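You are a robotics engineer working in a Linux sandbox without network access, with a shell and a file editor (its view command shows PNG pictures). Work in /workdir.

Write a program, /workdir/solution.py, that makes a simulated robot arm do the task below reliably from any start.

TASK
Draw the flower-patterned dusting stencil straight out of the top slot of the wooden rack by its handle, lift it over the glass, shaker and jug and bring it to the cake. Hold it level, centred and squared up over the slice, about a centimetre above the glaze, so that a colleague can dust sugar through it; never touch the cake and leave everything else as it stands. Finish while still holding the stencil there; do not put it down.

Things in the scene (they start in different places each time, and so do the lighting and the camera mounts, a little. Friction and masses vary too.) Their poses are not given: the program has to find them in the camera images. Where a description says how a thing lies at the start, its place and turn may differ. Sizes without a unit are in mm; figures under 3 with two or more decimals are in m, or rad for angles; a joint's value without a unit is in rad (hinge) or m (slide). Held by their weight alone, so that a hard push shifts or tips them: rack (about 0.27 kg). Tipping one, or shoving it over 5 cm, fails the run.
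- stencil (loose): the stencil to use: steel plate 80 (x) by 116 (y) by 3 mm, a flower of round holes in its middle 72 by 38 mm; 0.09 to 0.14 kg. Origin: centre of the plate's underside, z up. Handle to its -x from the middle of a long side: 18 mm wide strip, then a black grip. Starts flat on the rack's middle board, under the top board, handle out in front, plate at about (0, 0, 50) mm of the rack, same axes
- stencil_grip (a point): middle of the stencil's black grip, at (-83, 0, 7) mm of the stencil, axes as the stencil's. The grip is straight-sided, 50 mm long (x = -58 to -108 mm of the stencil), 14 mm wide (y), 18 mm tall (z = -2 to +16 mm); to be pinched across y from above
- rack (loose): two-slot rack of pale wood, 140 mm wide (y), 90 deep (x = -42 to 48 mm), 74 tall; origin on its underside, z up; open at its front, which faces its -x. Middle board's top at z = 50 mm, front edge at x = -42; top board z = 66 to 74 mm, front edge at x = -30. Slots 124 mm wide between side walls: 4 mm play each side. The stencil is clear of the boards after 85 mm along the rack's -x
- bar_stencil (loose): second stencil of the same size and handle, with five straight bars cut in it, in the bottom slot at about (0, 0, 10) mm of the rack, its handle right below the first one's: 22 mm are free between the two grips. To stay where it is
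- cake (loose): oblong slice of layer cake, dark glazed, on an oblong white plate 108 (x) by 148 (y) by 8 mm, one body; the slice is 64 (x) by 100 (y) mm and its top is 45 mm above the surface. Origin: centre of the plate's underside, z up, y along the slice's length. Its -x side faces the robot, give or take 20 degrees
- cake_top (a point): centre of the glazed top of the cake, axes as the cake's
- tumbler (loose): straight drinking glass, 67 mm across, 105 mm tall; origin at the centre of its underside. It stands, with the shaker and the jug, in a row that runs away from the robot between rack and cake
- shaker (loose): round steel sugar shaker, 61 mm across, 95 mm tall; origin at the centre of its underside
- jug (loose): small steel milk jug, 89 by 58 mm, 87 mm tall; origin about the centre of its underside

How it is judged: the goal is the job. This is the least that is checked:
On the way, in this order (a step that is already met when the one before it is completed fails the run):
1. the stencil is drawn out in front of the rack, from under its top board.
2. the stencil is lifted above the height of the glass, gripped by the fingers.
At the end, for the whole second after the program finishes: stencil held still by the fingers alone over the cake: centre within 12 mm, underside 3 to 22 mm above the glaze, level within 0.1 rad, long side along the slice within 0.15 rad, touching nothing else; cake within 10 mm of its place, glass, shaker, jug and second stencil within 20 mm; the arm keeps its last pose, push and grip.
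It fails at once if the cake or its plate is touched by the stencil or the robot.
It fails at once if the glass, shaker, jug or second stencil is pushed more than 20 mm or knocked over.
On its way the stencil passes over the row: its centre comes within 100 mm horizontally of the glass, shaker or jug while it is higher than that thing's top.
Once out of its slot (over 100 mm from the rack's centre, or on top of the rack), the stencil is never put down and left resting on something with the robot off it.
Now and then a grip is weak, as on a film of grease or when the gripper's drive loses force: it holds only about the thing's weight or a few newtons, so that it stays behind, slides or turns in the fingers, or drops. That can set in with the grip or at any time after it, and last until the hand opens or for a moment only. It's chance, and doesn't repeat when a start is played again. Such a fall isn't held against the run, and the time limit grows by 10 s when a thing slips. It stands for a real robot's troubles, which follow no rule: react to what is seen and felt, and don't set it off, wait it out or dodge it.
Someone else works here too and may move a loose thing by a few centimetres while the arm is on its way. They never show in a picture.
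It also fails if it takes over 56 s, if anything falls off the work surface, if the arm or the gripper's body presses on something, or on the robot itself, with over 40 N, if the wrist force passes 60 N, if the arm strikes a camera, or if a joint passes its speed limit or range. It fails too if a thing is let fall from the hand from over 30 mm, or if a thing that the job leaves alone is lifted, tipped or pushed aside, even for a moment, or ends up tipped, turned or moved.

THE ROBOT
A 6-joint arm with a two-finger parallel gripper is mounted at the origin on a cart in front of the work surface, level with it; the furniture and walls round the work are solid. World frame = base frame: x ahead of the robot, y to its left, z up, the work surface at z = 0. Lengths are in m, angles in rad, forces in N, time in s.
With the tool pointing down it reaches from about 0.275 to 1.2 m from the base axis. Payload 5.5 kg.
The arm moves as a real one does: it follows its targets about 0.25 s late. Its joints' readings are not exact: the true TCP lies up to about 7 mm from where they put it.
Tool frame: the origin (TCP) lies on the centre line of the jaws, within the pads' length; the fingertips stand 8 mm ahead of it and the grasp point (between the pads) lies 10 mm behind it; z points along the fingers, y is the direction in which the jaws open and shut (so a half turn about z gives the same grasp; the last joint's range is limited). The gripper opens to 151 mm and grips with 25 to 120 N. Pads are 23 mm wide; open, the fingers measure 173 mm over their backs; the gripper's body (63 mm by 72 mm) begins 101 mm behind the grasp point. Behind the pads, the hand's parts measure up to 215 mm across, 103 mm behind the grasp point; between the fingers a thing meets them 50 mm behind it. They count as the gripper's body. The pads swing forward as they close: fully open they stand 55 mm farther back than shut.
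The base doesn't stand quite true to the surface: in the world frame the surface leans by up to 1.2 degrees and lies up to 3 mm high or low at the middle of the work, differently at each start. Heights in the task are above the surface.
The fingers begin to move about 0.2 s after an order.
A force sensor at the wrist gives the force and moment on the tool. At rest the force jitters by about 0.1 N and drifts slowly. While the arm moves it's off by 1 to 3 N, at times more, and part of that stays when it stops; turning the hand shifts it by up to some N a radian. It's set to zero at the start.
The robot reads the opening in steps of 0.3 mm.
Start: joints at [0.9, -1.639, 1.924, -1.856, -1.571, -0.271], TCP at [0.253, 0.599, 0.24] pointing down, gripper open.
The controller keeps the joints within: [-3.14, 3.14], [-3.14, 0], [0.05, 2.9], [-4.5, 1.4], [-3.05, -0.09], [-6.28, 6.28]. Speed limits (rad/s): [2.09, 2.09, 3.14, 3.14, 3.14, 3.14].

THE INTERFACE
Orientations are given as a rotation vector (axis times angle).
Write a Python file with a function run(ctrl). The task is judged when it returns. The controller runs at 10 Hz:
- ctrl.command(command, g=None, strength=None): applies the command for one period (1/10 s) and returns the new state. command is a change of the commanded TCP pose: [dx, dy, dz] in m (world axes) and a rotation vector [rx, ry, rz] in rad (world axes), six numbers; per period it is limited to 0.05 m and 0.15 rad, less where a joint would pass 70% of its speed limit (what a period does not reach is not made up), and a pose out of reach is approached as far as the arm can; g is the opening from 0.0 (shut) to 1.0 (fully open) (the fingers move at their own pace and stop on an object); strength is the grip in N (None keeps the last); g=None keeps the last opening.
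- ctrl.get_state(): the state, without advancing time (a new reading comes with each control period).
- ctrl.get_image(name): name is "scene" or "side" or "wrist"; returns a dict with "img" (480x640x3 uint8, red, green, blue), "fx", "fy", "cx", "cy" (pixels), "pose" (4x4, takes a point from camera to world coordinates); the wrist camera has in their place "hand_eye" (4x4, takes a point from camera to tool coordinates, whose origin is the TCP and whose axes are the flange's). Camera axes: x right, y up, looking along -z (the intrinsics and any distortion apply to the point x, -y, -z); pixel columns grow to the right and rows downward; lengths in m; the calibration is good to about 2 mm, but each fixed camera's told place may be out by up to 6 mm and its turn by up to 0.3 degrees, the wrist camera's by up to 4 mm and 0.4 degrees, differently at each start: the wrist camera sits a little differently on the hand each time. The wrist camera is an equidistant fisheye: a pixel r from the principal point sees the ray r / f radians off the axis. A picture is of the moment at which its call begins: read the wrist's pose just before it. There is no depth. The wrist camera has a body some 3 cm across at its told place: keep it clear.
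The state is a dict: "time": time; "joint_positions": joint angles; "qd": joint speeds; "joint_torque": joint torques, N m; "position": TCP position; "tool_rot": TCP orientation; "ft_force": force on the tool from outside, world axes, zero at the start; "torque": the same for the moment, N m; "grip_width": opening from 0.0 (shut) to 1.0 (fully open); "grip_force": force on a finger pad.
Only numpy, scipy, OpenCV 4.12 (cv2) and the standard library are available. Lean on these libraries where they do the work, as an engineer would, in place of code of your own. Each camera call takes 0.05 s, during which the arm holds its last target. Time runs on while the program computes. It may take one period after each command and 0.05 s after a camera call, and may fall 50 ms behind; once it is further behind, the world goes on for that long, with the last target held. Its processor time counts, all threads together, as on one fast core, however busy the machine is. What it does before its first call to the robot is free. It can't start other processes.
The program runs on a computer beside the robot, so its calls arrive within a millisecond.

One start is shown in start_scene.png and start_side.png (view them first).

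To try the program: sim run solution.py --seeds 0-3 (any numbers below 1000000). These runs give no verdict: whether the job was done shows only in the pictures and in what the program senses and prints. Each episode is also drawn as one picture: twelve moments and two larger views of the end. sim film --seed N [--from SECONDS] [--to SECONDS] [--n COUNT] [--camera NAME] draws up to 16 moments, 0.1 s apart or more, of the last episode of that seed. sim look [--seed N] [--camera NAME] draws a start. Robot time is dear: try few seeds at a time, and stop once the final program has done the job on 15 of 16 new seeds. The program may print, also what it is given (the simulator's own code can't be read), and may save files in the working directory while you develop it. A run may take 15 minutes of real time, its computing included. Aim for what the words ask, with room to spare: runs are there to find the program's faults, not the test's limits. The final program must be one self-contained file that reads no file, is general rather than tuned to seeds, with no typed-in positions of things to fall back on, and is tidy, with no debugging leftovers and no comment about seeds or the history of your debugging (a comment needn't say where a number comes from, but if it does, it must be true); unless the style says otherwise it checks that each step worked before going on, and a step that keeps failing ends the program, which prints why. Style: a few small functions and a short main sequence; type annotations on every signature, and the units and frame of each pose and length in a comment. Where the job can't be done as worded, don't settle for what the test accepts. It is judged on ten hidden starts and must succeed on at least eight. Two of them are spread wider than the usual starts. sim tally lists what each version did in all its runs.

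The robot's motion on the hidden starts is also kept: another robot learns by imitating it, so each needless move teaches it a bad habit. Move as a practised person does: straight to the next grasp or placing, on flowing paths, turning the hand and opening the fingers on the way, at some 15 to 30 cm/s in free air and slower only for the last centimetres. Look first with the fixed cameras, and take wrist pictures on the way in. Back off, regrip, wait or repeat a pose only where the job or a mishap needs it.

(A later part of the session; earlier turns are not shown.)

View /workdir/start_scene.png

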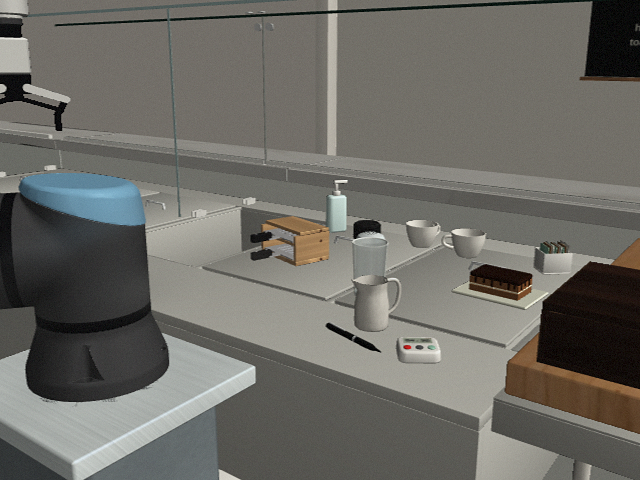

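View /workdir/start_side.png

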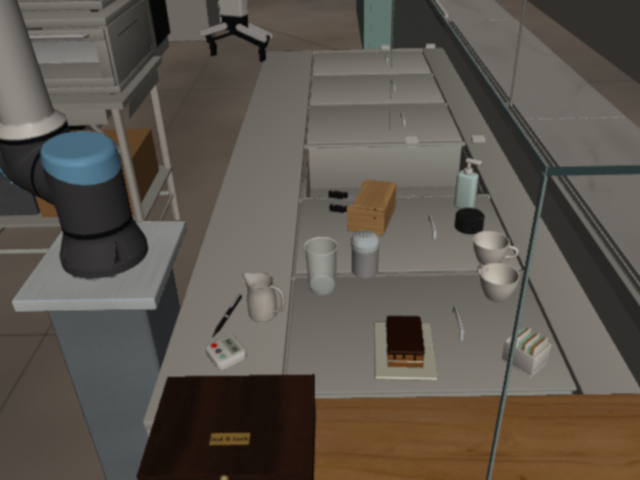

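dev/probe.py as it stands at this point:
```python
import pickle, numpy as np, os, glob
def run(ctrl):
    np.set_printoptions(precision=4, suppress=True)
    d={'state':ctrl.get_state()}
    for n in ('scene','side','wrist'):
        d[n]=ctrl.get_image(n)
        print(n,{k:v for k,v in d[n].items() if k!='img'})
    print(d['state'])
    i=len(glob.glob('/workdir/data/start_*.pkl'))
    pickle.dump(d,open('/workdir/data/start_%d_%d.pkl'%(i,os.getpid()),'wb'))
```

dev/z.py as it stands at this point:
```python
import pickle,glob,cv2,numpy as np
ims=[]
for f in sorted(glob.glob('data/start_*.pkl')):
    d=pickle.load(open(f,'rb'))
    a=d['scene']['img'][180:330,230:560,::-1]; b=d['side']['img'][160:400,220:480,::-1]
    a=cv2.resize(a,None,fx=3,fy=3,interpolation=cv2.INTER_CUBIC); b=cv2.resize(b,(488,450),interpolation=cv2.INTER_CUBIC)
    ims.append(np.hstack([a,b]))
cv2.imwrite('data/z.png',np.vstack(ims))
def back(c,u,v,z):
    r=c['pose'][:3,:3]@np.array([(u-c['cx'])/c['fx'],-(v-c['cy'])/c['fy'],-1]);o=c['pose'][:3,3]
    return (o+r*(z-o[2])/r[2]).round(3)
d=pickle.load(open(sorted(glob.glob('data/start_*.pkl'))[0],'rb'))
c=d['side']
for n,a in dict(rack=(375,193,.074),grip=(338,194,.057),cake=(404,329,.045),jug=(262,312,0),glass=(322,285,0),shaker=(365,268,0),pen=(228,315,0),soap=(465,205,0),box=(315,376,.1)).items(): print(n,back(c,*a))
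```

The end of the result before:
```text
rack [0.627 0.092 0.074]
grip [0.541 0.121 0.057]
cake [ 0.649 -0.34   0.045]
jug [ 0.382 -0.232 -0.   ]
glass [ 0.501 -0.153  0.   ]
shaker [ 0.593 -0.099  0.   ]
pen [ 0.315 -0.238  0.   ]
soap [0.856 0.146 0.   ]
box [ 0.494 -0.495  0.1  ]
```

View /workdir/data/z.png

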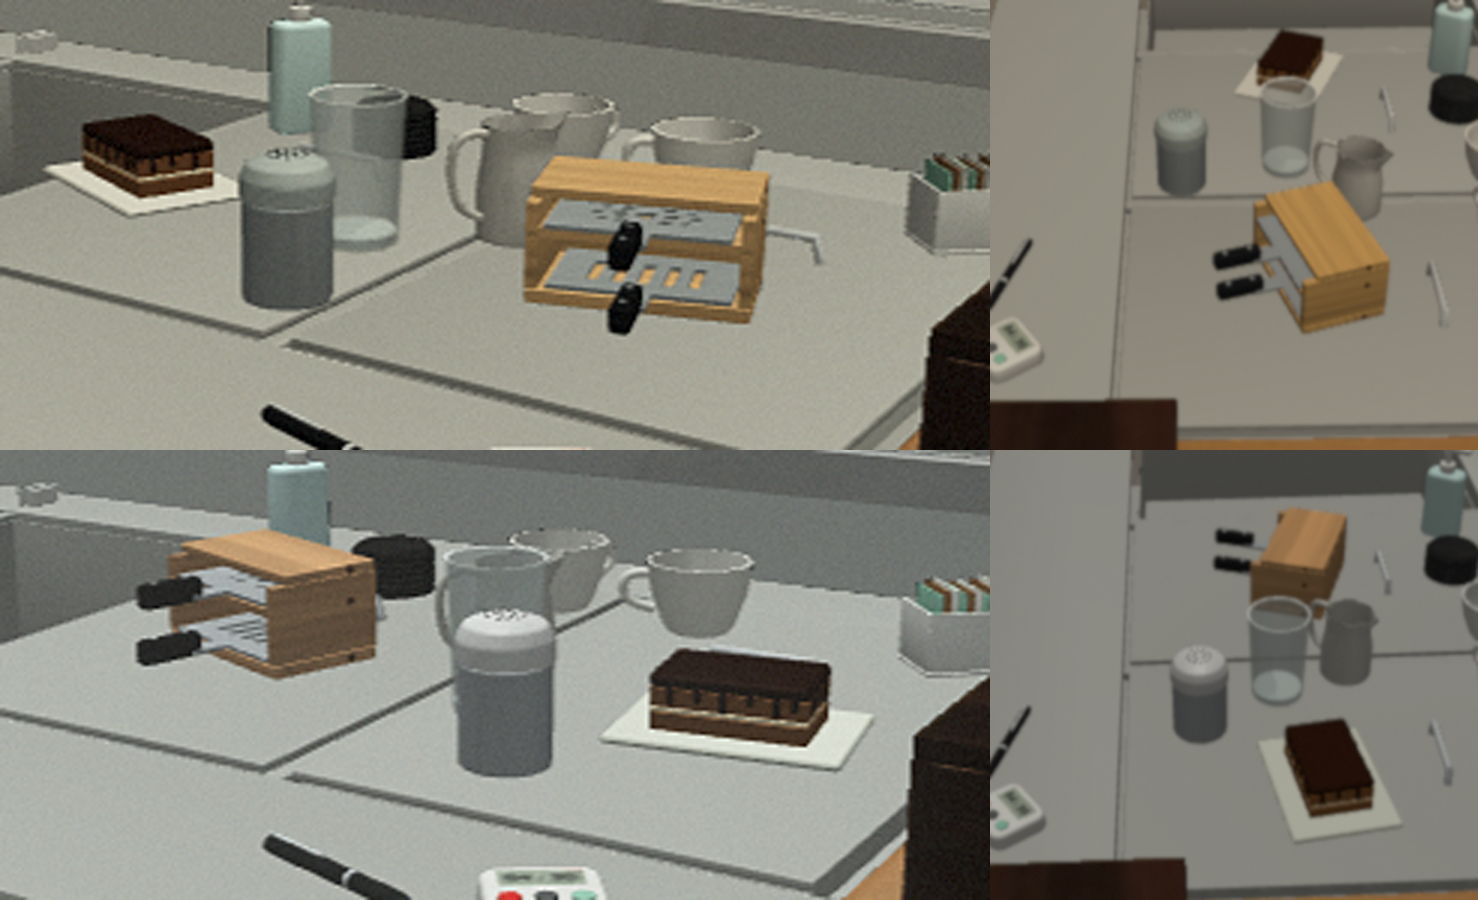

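```bash
cd /workdir; sed -i '/print(/d' dev/probe.py; sim run dev/probe.py --seeds 4-15 | grep -c ran; ls data/*.pkl; cat > dev/c.py <<'E'
import pickle,glob,cv2,numpy as np
rows=[]
for f in sorted(glob.glob('data/start_*.pkl')):
    d=pickle.load(open(f,'rb'))
    t=[]
    for n,(y0,y1,x0,x1) in (('side',(150,410,200,500)),('scene',(130,390,180,580))):
        im=d[n]['img'].astype(np.float32)
        im=cv2.GaussianBlur(im,(0,0),1)
        g=np.median(im[y0:y1,x0:x1].reshape(-1,3),0); print(g,end=' ')
        im=im/g
        r,gg,b=im.transpose(2,0,1)
        wood=np.clip(((r-b)/(r+b+.05)-.12)/.12,0,1)*np.clip((r-.55)/.2,0,1)
        dark=np.clip((.6-im.mean(2))/.2,0,1)
        white=np.clip((im.mean(2)-1.08)/.12,0,1)
        t.append((np.dstack([dark,white,wood])*255).astype(np.uint8)[y0:y1,x0:x1])
    print()
    rows.append(np.hstack(t))
rows=rows[:12]
cv2.imwrite('data/z.png',np.vstack([np.hstack(rows[i:i+3]) for i in range(0,12,3)]))
E
python3 dev/c.py
```

View /workdir/data/z.png

```text
12
data/start_0_931.pkl
data/start_10_1371.pkl
data/start_11_1374.pkl
data/start_12_1377.pkl
data/start_13_1385.pkl
data/start_1_930.pkl
data/start_2_1312.pkl
data/start_3_1307.pkl
data/start_4_1308.pkl
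data/start_5_1304.pkl
data/start_6_1339.pkl
data/start_7_1342.pkl
data/start_8_1345.pkl
data/start_9_1348.pkl
[140.15616 133.82599 121.09627] [130.94568 128.77518 116.13482] 
[125.06292  124.17639  121.205795] [123.163124 124.65639  115.98937 ] 
[129.30136 128.35458 122.7823 ] [103.06813  103.842636  98.15961 ] 
[124.13019 119.81584 110.79007] [127.000404 127.02344  120.420845] 
[135.17566 136.2832  132.78247] [111.32651 112.88113 106.38637] 
[132.85422 131.93092 125.09106] [123.16942  125.04843  119.144806] 
[144.7316  144.3738  141.05954] [111.264305 111.77255  104.96332 ] 
[130.42111 133.70853 135.98898] [111.144104 110.743225 102.219284] 
[118.19977  120.25159  117.026764] [105.98247  106.9796   100.576294] 
[136.99893 138.42123 135.02502] [122.41986 123.08522 115.80836] 
[132.2782 135.5585 124.185 ] [129.29025 127.20438 114.00278] 
[143.8688  144.88748 140.22528] [113.5688  113.83473 107.36484] 
[134.58517 130.14185 117.82785] [140.28203 137.27411 127.39776] 
[128.41321 125.93451 118.81878] [122.21967 120.53439 115.27164]
```

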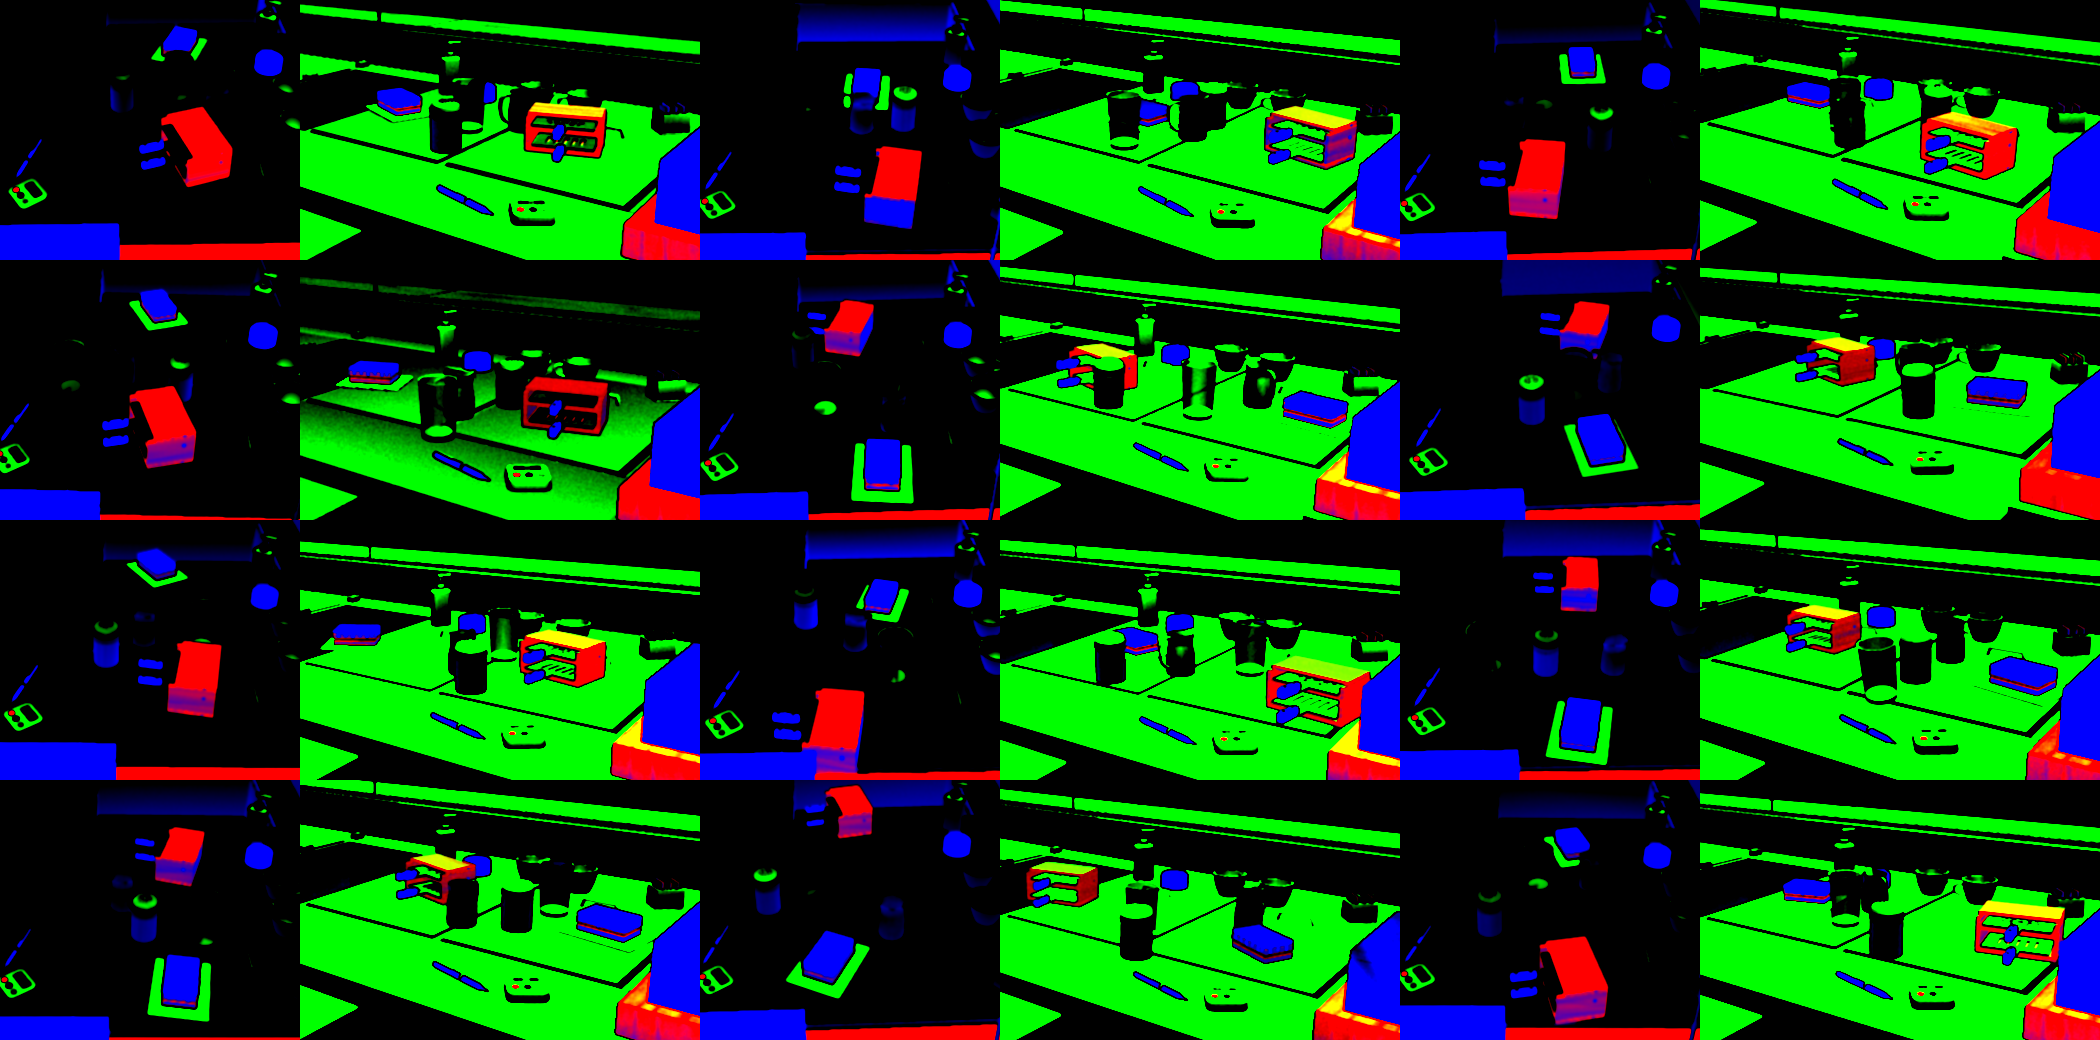

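```bash
cd /workdir; cat > dev/vis.py <<'E'
import cv2, numpy as np
from scipy.spatial.transform import Rotation
WOOD, DARK, BROWN, WHITE, LIGHT = range(5)
def frame(p, yaw=0.):
    T=np.eye(4); T[:3,:3]=Rotation.from_euler('z',yaw).as_matrix(); T[:3,3]=p; return T
def apply(T,p): return p@T[:3,:3].T+T[:3,3]
def tool_pose(s):
    T=np.eye(4); T[:3,:3]=Rotation.from_rotvec(s['tool_rot']).as_matrix(); T[:3,3]=s['position']; return T
class View:
    def __init__(s, shot, tool=None):
        s.img=shot['img']; s.f=shot['fx']; s.c=np.array([shot['cx'],shot['cy']],np.float32)
        s.fish='hand_eye' in shot
        s.pose=tool@shot['hand_eye'] if s.fish else np.array(shot['pose'])
        s.inv=np.linalg.inv(s.pose)
    def project(s,p):
        q=apply(s.inv.astype(p.dtype),p); xy=q[...,:2]*np.array([1,-1],p.dtype); z=-q[...,2]
        if s.fish:
            r=np.hypot(xy[...,0],xy[...,1])+1e-9; k=np.arctan2(r,z)/r
        else: k=1/z
        return xy*(k*s.f)[...,None]+s.c
def grid(xs,ys,zs): return np.stack(np.meshgrid(xs,ys,zs),-1).reshape(-1,3)
def ring(x0,x1,hy,z,n=4):
    g=grid(np.linspace(x0,x1,n),np.linspace(-hy,hy,n+1),[z])
    return g[np.isin(g[:,0],(x0,x1))|(np.abs(g[:,1])==hy)]
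def cues(v):
    im=cv2.GaussianBlur(v.img,(0,0),1.0).astype(np.float32)
    uv=v.project(grid(np.linspace(.35,.8,16),np.linspace(-.4,.3,16),[0.])).astype(int)
    uv=uv[(uv>=0).all(1)&(uv<(640,480)).all(1)]
    im/=np.median(im[uv[:,1],uv[:,0]],0)
    r,g,b=cv2.split(im); grey=(r+g+b)/3; warm=(r-b)/(r+b+.05)
    up=lambda a,lo,hi: np.clip((a-lo)/(hi-lo),0,1)
    return [up(warm,.12,.24)*up(r,.35,.55), up(grey,.55,.35), up(warm,.04,.16)*up(grey,.75,.55), up(grey,1.03,1.2)*up(warm,.2,.1), up(grey,.5,.8)*up(warm,.2,.1)]
RACK=[(ring(-.026,.044,.066,.074),WOOD,1.),(grid([-.038,0,.044],[-.066,.066],[.004,.035]),WOOD,.7),
      (grid(np.linspace(-.104,-.062,4),[-.003,.003],[.017,.057]),DARK,1.),(grid([-.118,-.1,-.08],[-.025,.025],[.057]),LIGHT,.2)]
CAKE=[(ring(-.029,.029,.047,.045),DARK,1.),(ring(-.029,.029,.047,.045),BROWN,.5),(ring(-.029,.029,.047,.012),BROWN,.5),(ring(-.048,.048,.068,.007),WHITE,1.)]
def score(model,views,poses,blur):
    c,s=np.cos(poses[:,2:]),np.sin(poses[:,2:]); tot=0
    for pts,cue,w in model:
        x,y,z=pts.astype(np.float32).T
        P=np.stack([poses[:,:1]+c*x-s*y,poses[:,1:2]+s*x+c*y,0*c+z],-1)
        for v in views:
            uv=v.project(P).astype(np.float32)
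            tot=tot+w*cv2.remap(cv2.blur(v.cues[cue],(blur,blur)),uv,None,cv2.INTER_LINEAR).mean(1)
    return tot/len(views)/sum(m[2] for m in model)
def search(model,views,centre,span,step=.015):
    centre=np.array(centre,float); span=np.array(span,float); st=np.array([step,step,step*12])
    while True:
        ax=[c+d*np.arange(-round(s/d),round(s/d)+1) for c,s,d in zip(centre,span,st)]
        poses=grid(*ax).astype(np.float32); sc=score(model,views,poses,5)
        centre=poses[sc.argmax()]
        if st[0]<.002: return centre,sc.max()
        span=st*1.3; st=st/3
E
cat > dev/c.py <<'E'
import pickle,glob,time,sys; sys.path.insert(0,'dev')
from vis import *
cv2.setNumThreads(1)
rows=[]
for f in sorted(glob.glob('data/start_*.pkl')):
    d=pickle.load(open(f,'rb')); t0=time.process_time()
    vs=[View(d[n]) for n in ('side','scene')]
    for v in vs: v.cues=cues(v)
    res=[search(m,vs,(.6,0,0),(.27,.5,.7)) for m in (RACK,CAKE)]
    print(f,[(r[0].round(3),round(float(r[1]),2)) for r in res],round(time.process_time()-t0,2))
    t=[]
    for v,(y0,y1,x0,x1) in zip(vs,((150,410,200,500),(130,390,180,580))):
        im=v.img[...,::-1].copy()
        for m,(p,_) in zip((RACK,CAKE),res):
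            for pts,_,_ in m[:3]:
                for u in v.project(apply(frame([p[0],p[1],0],p[2]),pts)): im[int(round(u[1])),int(round(u[0]))]=(0,255,0)
        t.append(im[y0:y1,x0:x1])
    rows.append(np.hstack(t))
cv2.imwrite('data/z.png',np.vstack([np.hstack(rows[i:i+3]) for i in range(0,12,3)]))
E
OMP_NUM_THREADS=1 python3 dev/c.py
```

View /workdir/data/z.png

```text
data/start_0_931.pkl [(array([ 0.637, -0.232,  0.32 ], dtype=float32), 0.76), (array([ 0.443, -0.52 , -0.52 ], dtype=float32), 0.64)] 0.36
data/start_10_1371.pkl [(array([ 0.645, -0.303, -0.22 ], dtype=float32), 0.74), (array([ 0.435, -0.517, -0.62 ], dtype=float32), 0.64)] 0.34
data/start_11_1374.pkl [(array([ 0.545, -0.287, -0.18 ], dtype=float32), 0.83), (array([ 0.673,  0.17 , -0.04 ], dtype=float32), 0.6)] 0.35
data/start_12_1377.pkl [(array([ 0.587, -0.253,  0.3  ], dtype=float32), 0.71), (array([ 0.433, -0.52 , -0.94 ], dtype=float32), 0.65)] 0.3
data/start_13_1385.pkl [(array([ 0.585,  0.12 , -0.28 ], dtype=float32), 0.65), (array([ 0.447, -0.522, -0.3  ], dtype=float32), 0.63)] 0.3
data/start_1_930.pkl [(array([ 0.653,  0.077, -0.42 ], dtype=float32), 0.68), (array([ 0.637, -0.3  ,  0.12 ], dtype=float32), 0.62)] 0.3
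data/start_2_1312.pkl [(array([ 0.637, -0.243, -0.2  ], dtype=float32), 0.74), (array([0.597, 0.255, 0.52 ], dtype=float32), 0.65)] 0.29
data/start_3_1307.pkl [(array([ 0.53 , -0.505,  0.42 ], dtype=float32), 0.69), (array([ 0.443, -0.52 , -0.34 ], dtype=float32), 0.66)] 0.3
data/start_4_1308.pkl [(array([ 0.648,  0.133, -0.06 ], dtype=float32), 0.68), (array([ 0.612, -0.345, -0.22 ], dtype=float32), 0.65)] 0.29
data/start_5_1304.pkl [(array([ 0.65 ,  0.072, -0.28 ], dtype=float32), 0.67), (array([ 0.437, -0.52 , -0.96 ], dtype=float32), 0.66)] 0.3
data/start_6_1339.pkl [(array([0.595, 0.238, 0.2  ], dtype=float32), 0.68), (array([ 0.537, -0.295, -0.48 ], dtype=float32), 0.59)] 0.3
data/start_7_1342.pkl [(array([ 0.602, -0.353,  0.18 ], dtype=float32), 0.79), (array([ 0.437, -0.517, -0.62 ], dtype=float32), 0.63)] 0.3
data/start_8_1345.pkl [(array([ 0.572,  0.213, -0.38 ], dtype=float32), 0.6), (array([ 0.62 , -0.348,  0.2  ], dtype=float32), 0.62)] 0.27
data/start_9_1348.pkl [(array([ 0.552,  0.017, -0.4  ], dtype=float32), 0.6), (array([ 0.44 , -0.522, -0.96 ], dtype=float32), 0.66)] 0.29
```

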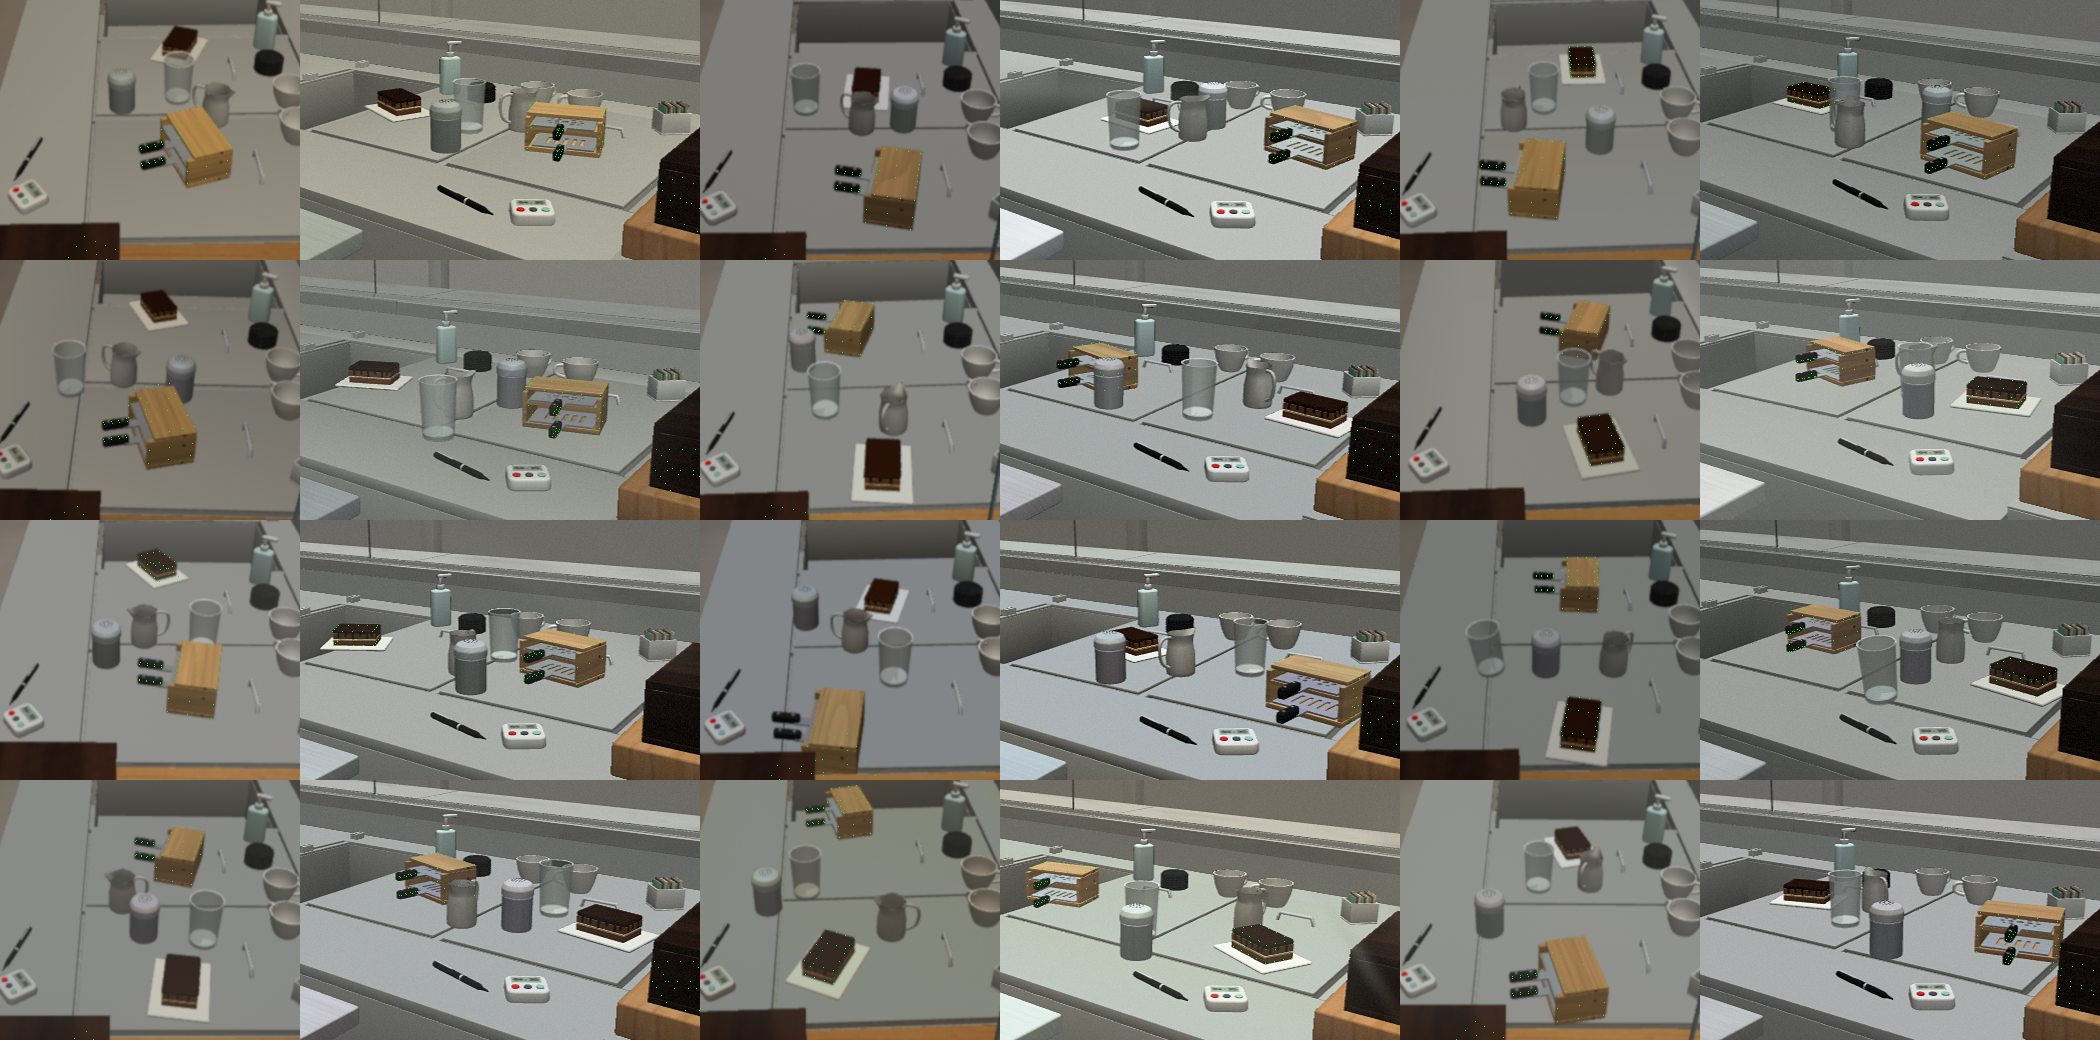

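```bash
cd /workdir; cat > dev/ex.py <<'E'
import sys,pickle; sys.path.insert(0,'/workdir/dev')
from vis import *
DOWN=np.diag([1.,-1,-1,1])
def run(ctrl):
    np.set_printoptions(precision=4, suppress=True)
    log=[]; cmd=[tool_pose(ctrl.get_state())]
    def shot(tag):
        s=ctrl.get_state(); log.append((tag,s,ctrl.get_image('wrist'))); print(tag,round(s['time'],2),s['position'],s['grip_width'],s['grip_force'],s['ft_force'],s['torque'])
    def move(T,n,g=None,tag=None,wait=5):
        A=cmd[0]; dp=T[:3,3]-A[:3,3]; dr=Rotation.from_matrix(T[:3,:3]@A[:3,:3].T).as_rotvec()
        u=np.linspace(0,1,n+1); u=np.diff(u*u*(3-2*u))
        for i,k in enumerate(u):
            s=ctrl.command(np.r_[dp,dr]*k,g=g)
            if tag and i%4==3: shot(tag+'_m')
        for i in range(wait): ctrl.command(np.zeros(6),g=g)
        cmd[0]=T
        if tag: shot(tag)
    R=frame([.653,.077,0],-.42); C=frame([.637,-.3,0],.12)
    shot('start')
    move(R@frame([-.08,0,.17])@DOWN,28,g=.35,tag='hover')
    move(cmd[0],1,g=.0,tag='shut',wait=10)
    move(cmd[0],1,g=.093,tag='14',wait=10)
    move(R@frame([-.08,0,.09])@DOWN,8,g=.3,tag='low')
    move(R@frame([-.08,0,.17])@DOWN,8,g=.093)
    move(C@frame([-.08,0,.15])@DOWN,20,tag='cake')
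    move(C@frame([-.08,0,.07])@DOWN,8,tag='cakelow')
    pickle.dump(log,open('/workdir/data/ex.pkl','wb'))
E
sim run dev/ex.py --seeds 0; python3 -c "
import pickle,cv2,numpy as np
L=pickle.load(open('data/ex.pkl','rb'))
for i,l in enumerate(L): print(i,l[0]); cv2.imwrite(f'data/ex_{i}.png',l[2]['img'][...,::-1])
ims=[L[i][2]['img'][...,::-1] for i in (4,5,8,9,13,15,16,19,22)]
cv2.imwrite('data/z.png',np.vstack([np.hstack(ims[i:i+3]) for i in (0,3,6)]))
"
```

View /workdir/data/z.png

```text
seed 0: ran (14.35 s)
  peaks (forces smoothed over 0.04 s; joint_speed as a share of its limit): {'wrist_N': 1.12, 'joint_speed': 0.28}
  printed:
    start 0.0 [0.253  0.5987 0.24  ] 0.9990716180371354 0.0 [0. 0. 0.] [-0.     -0.0005  0.0003]
    hover_m 0.45 [0.2584 0.5909 0.2389] 0.8418103448275863 0.0 [-0.2847  0.634   0.4511] [0.0884 0.0681 0.0088]
    hover_m 0.9 [0.2901 0.5444 0.2323] 0.3515251989389921 0.0 [-1.186  -0.1243 -0.6663] [0.0847 0.0536 0.0041]
    hover_m 1.35 [0.3453 0.463  0.2207] 0.3496750663129974 0.0 [-1.0341  1.7819 -2.3268] [0.0388 0.039  0.002 ]
    hover_m 1.8 [0.4126 0.3633 0.2063] 0.3496750663129974 0.0 [-1.0949  0.9153 -0.6223] [0.006  0.0093 0.0032]
    hover_m 2.25 [0.4801 0.262  0.1917] 0.3496750663129974 0.0 [ 0.9842 -0.3649  1.3166] [-0.0233 -0.0087 -0.0014]
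    hover_m 2.7 [0.5369 0.176  0.1795] 0.3496750663129974 0.0 [ 0.1408  0.4048 -1.4054] [-0.0817 -0.0374 -0.0028]
    hover_m 3.15 [0.5717 0.1225 0.1718] 0.3496750663129974 0.0 [ 0.8081 -1.0429 -0.6704] [-0.1268 -0.069  -0.0057]
    hover 3.7 [0.5798 0.1099 0.17  ] 0.3496750663129974 0.0 [-0.1366 -0.3147 -0.3079] [-0.0297 -0.012   0.0002]
    shut 4.85 [0.58   0.1096 0.17  ] 0.0 0.0 [-0.1159 -0.3881 -0.3436] [-0.0269 -0.0039 -0.    ]
    14 6.0 [0.58   0.1096 0.17  ] 0.09250663129973476 0.0 [ 0.0124 -0.2716 -0.218 ] [-0.0273 -0.0009 -0.0047]
    low_m 6.45 [0.5803 0.1096 0.1571] 0.29232095490716187 0.0 [ 0.1318 -0.1301  0.4335] [-0.0231 -0.003  -0.0087]
    low_m 6.9 [0.5802 0.1096 0.1085] 0.29972148541114063 0.0 [-0.2969 -0.5239  1.1987] [-0.029  -0.0165 -0.0059]
    low 7.45 [0.5799 0.1096 0.0904] 0.29972148541114063 0.0 [ 0.4778 -0.5252 -0.2536] [-0.0435 -0.0242 -0.011 ]
    cake_m 9.2 [0.5794 0.0967 0.1694] 0.09250663129973476 0.0 [ 0.5376 -0.5539 -0.4219] [ 0.1106 -0.0185 -0.0032]
    cake_m 9.65 [0.5763 0.0244 0.166 ] 0.09250663129973476 0.0 [ 1.6599 -1.225   0.3041] [ 0.0554 -0.0042 -0.005 ]
    cake_m 10.1 [ 0.5709 -0.0902  0.1605] 0.09250663129973476 0.0 [ 1.5898 -0.0051 -0.1155] [ 0.0042 -0.0367 -0.0054]
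    cake_m 10.55 [ 0.5644 -0.208   0.155 ] 0.09250663129973476 0.0 [ 1.0603 -0.8784  0.8453] [-0.0682 -0.009  -0.0005]
    cake_m 11.0 [ 0.5591 -0.2892  0.1511] 0.09250663129973476 0.0 [ 0.5143 -1.1684 -0.8904] [-0.1675 -0.0094  0.001 ]
    cake 11.55 [ 0.5576 -0.3092  0.15  ] 0.09250663129973476 0.0 [ 0.142   0.0166 -0.3842] [-0.0388 -0.0055  0.0008]
    cakelow_m 12.0 [ 0.5578 -0.3098  0.1371] 0.09250663129973476 0.0 [ 0.6295 -1.0908 -0.3084] [-0.0548 -0.0113  0.0016]
    cakelow_m 12.45 [ 0.5577 -0.3097  0.0884] 0.09250663129973476 0.0 [-0.96    0.1002  0.1387] [-0.039  -0.0168 -0.003 ]
    cakelow 13.0 [ 0.5576 -0.3095  0.0704] 0.09250663129973476 0.0 [ 0.5832 -0.4402  0.0082] [-0.037  -0.0284 -0.0063]
seed 0 drawn, picture: /workdir/pics/film_15_0.png
1 run
0 start
1 hover_m
2 hover_m
3 hover_m
4 hover_m
5 hover_m
6 hover_m
7 hover_m
8 hover
9 shut
10 14
11 low_m
12 low_m
13 low
14 cake_m
15 cake_m
16 cake_m
17 cake_m
18 cake_m
19 cake
20 cakelow_m
21 cakelow_m
22 cakelow
```

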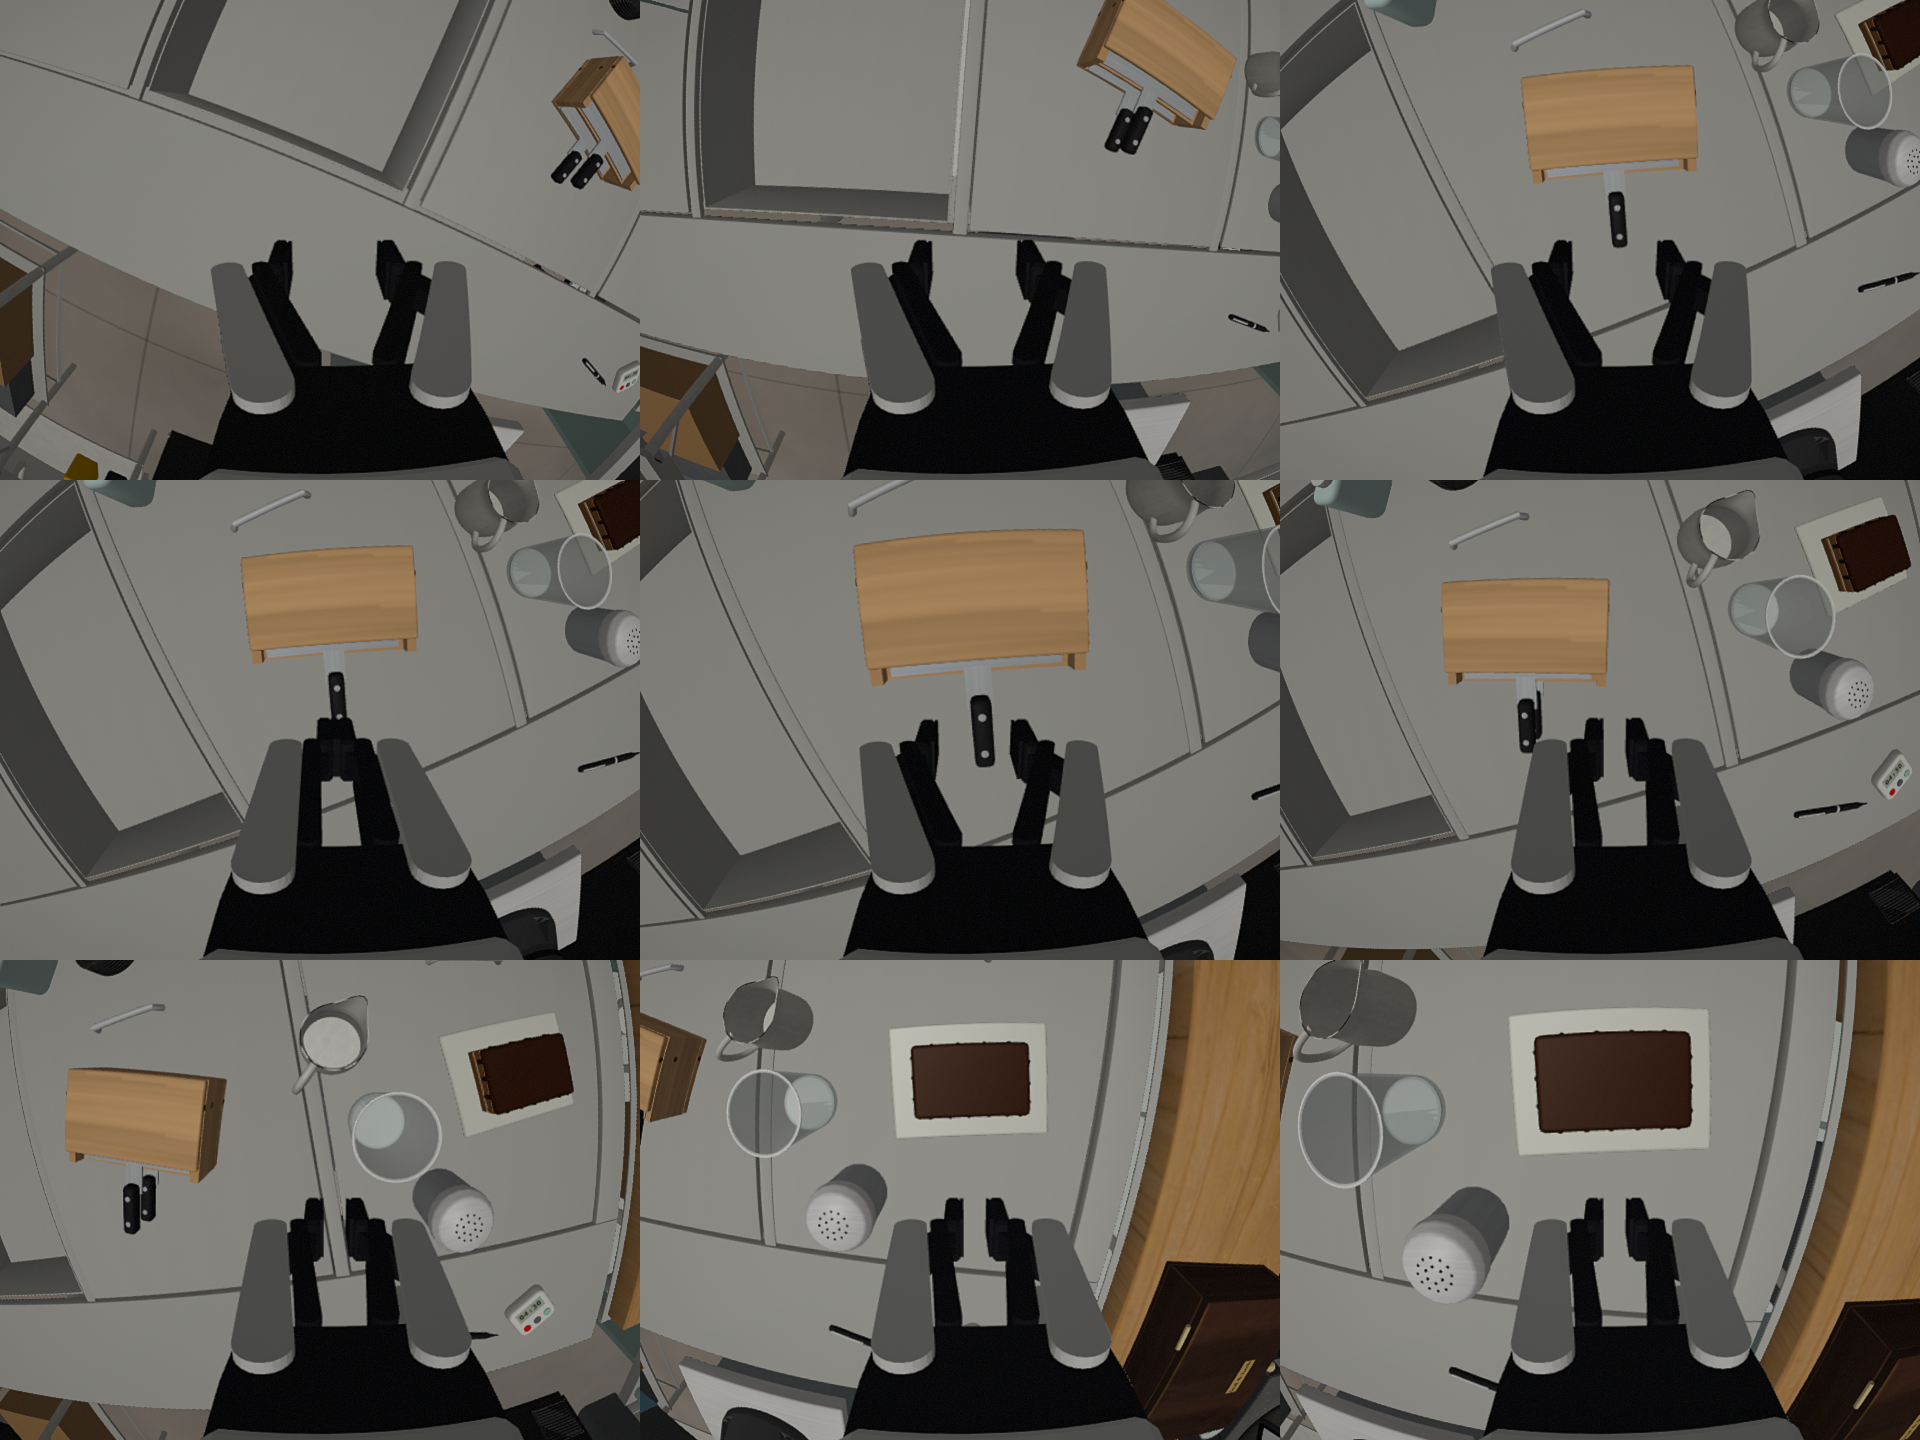

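```bash
cd /workdir; python3 -c "
import cv2,numpy as np
g=lambda a:(255*(a/255.)**.6).astype(np.uint8)
a=cv2.imread('data/ex_13.png')[160:320,220:460];b=cv2.imread('data/ex_22.png')[40:200,210:450];c=cv2.imread('data/ex_16.png')[30:190,400:640];d=cv2.imread('data/ex_10.png')[160:320,220:460]
r=lambda a:cv2.resize(g(a),None,fx=4,fy=4,interpolation=cv2.INTER_CUBIC)
cv2.imwrite('data/z.png',np.vstack([np.hstack([r(a),r(b)]),np.hstack([r(d),r(c)])]))
"
```

View /workdir/data/z.png

View /workdir/pics/film_15_0.png

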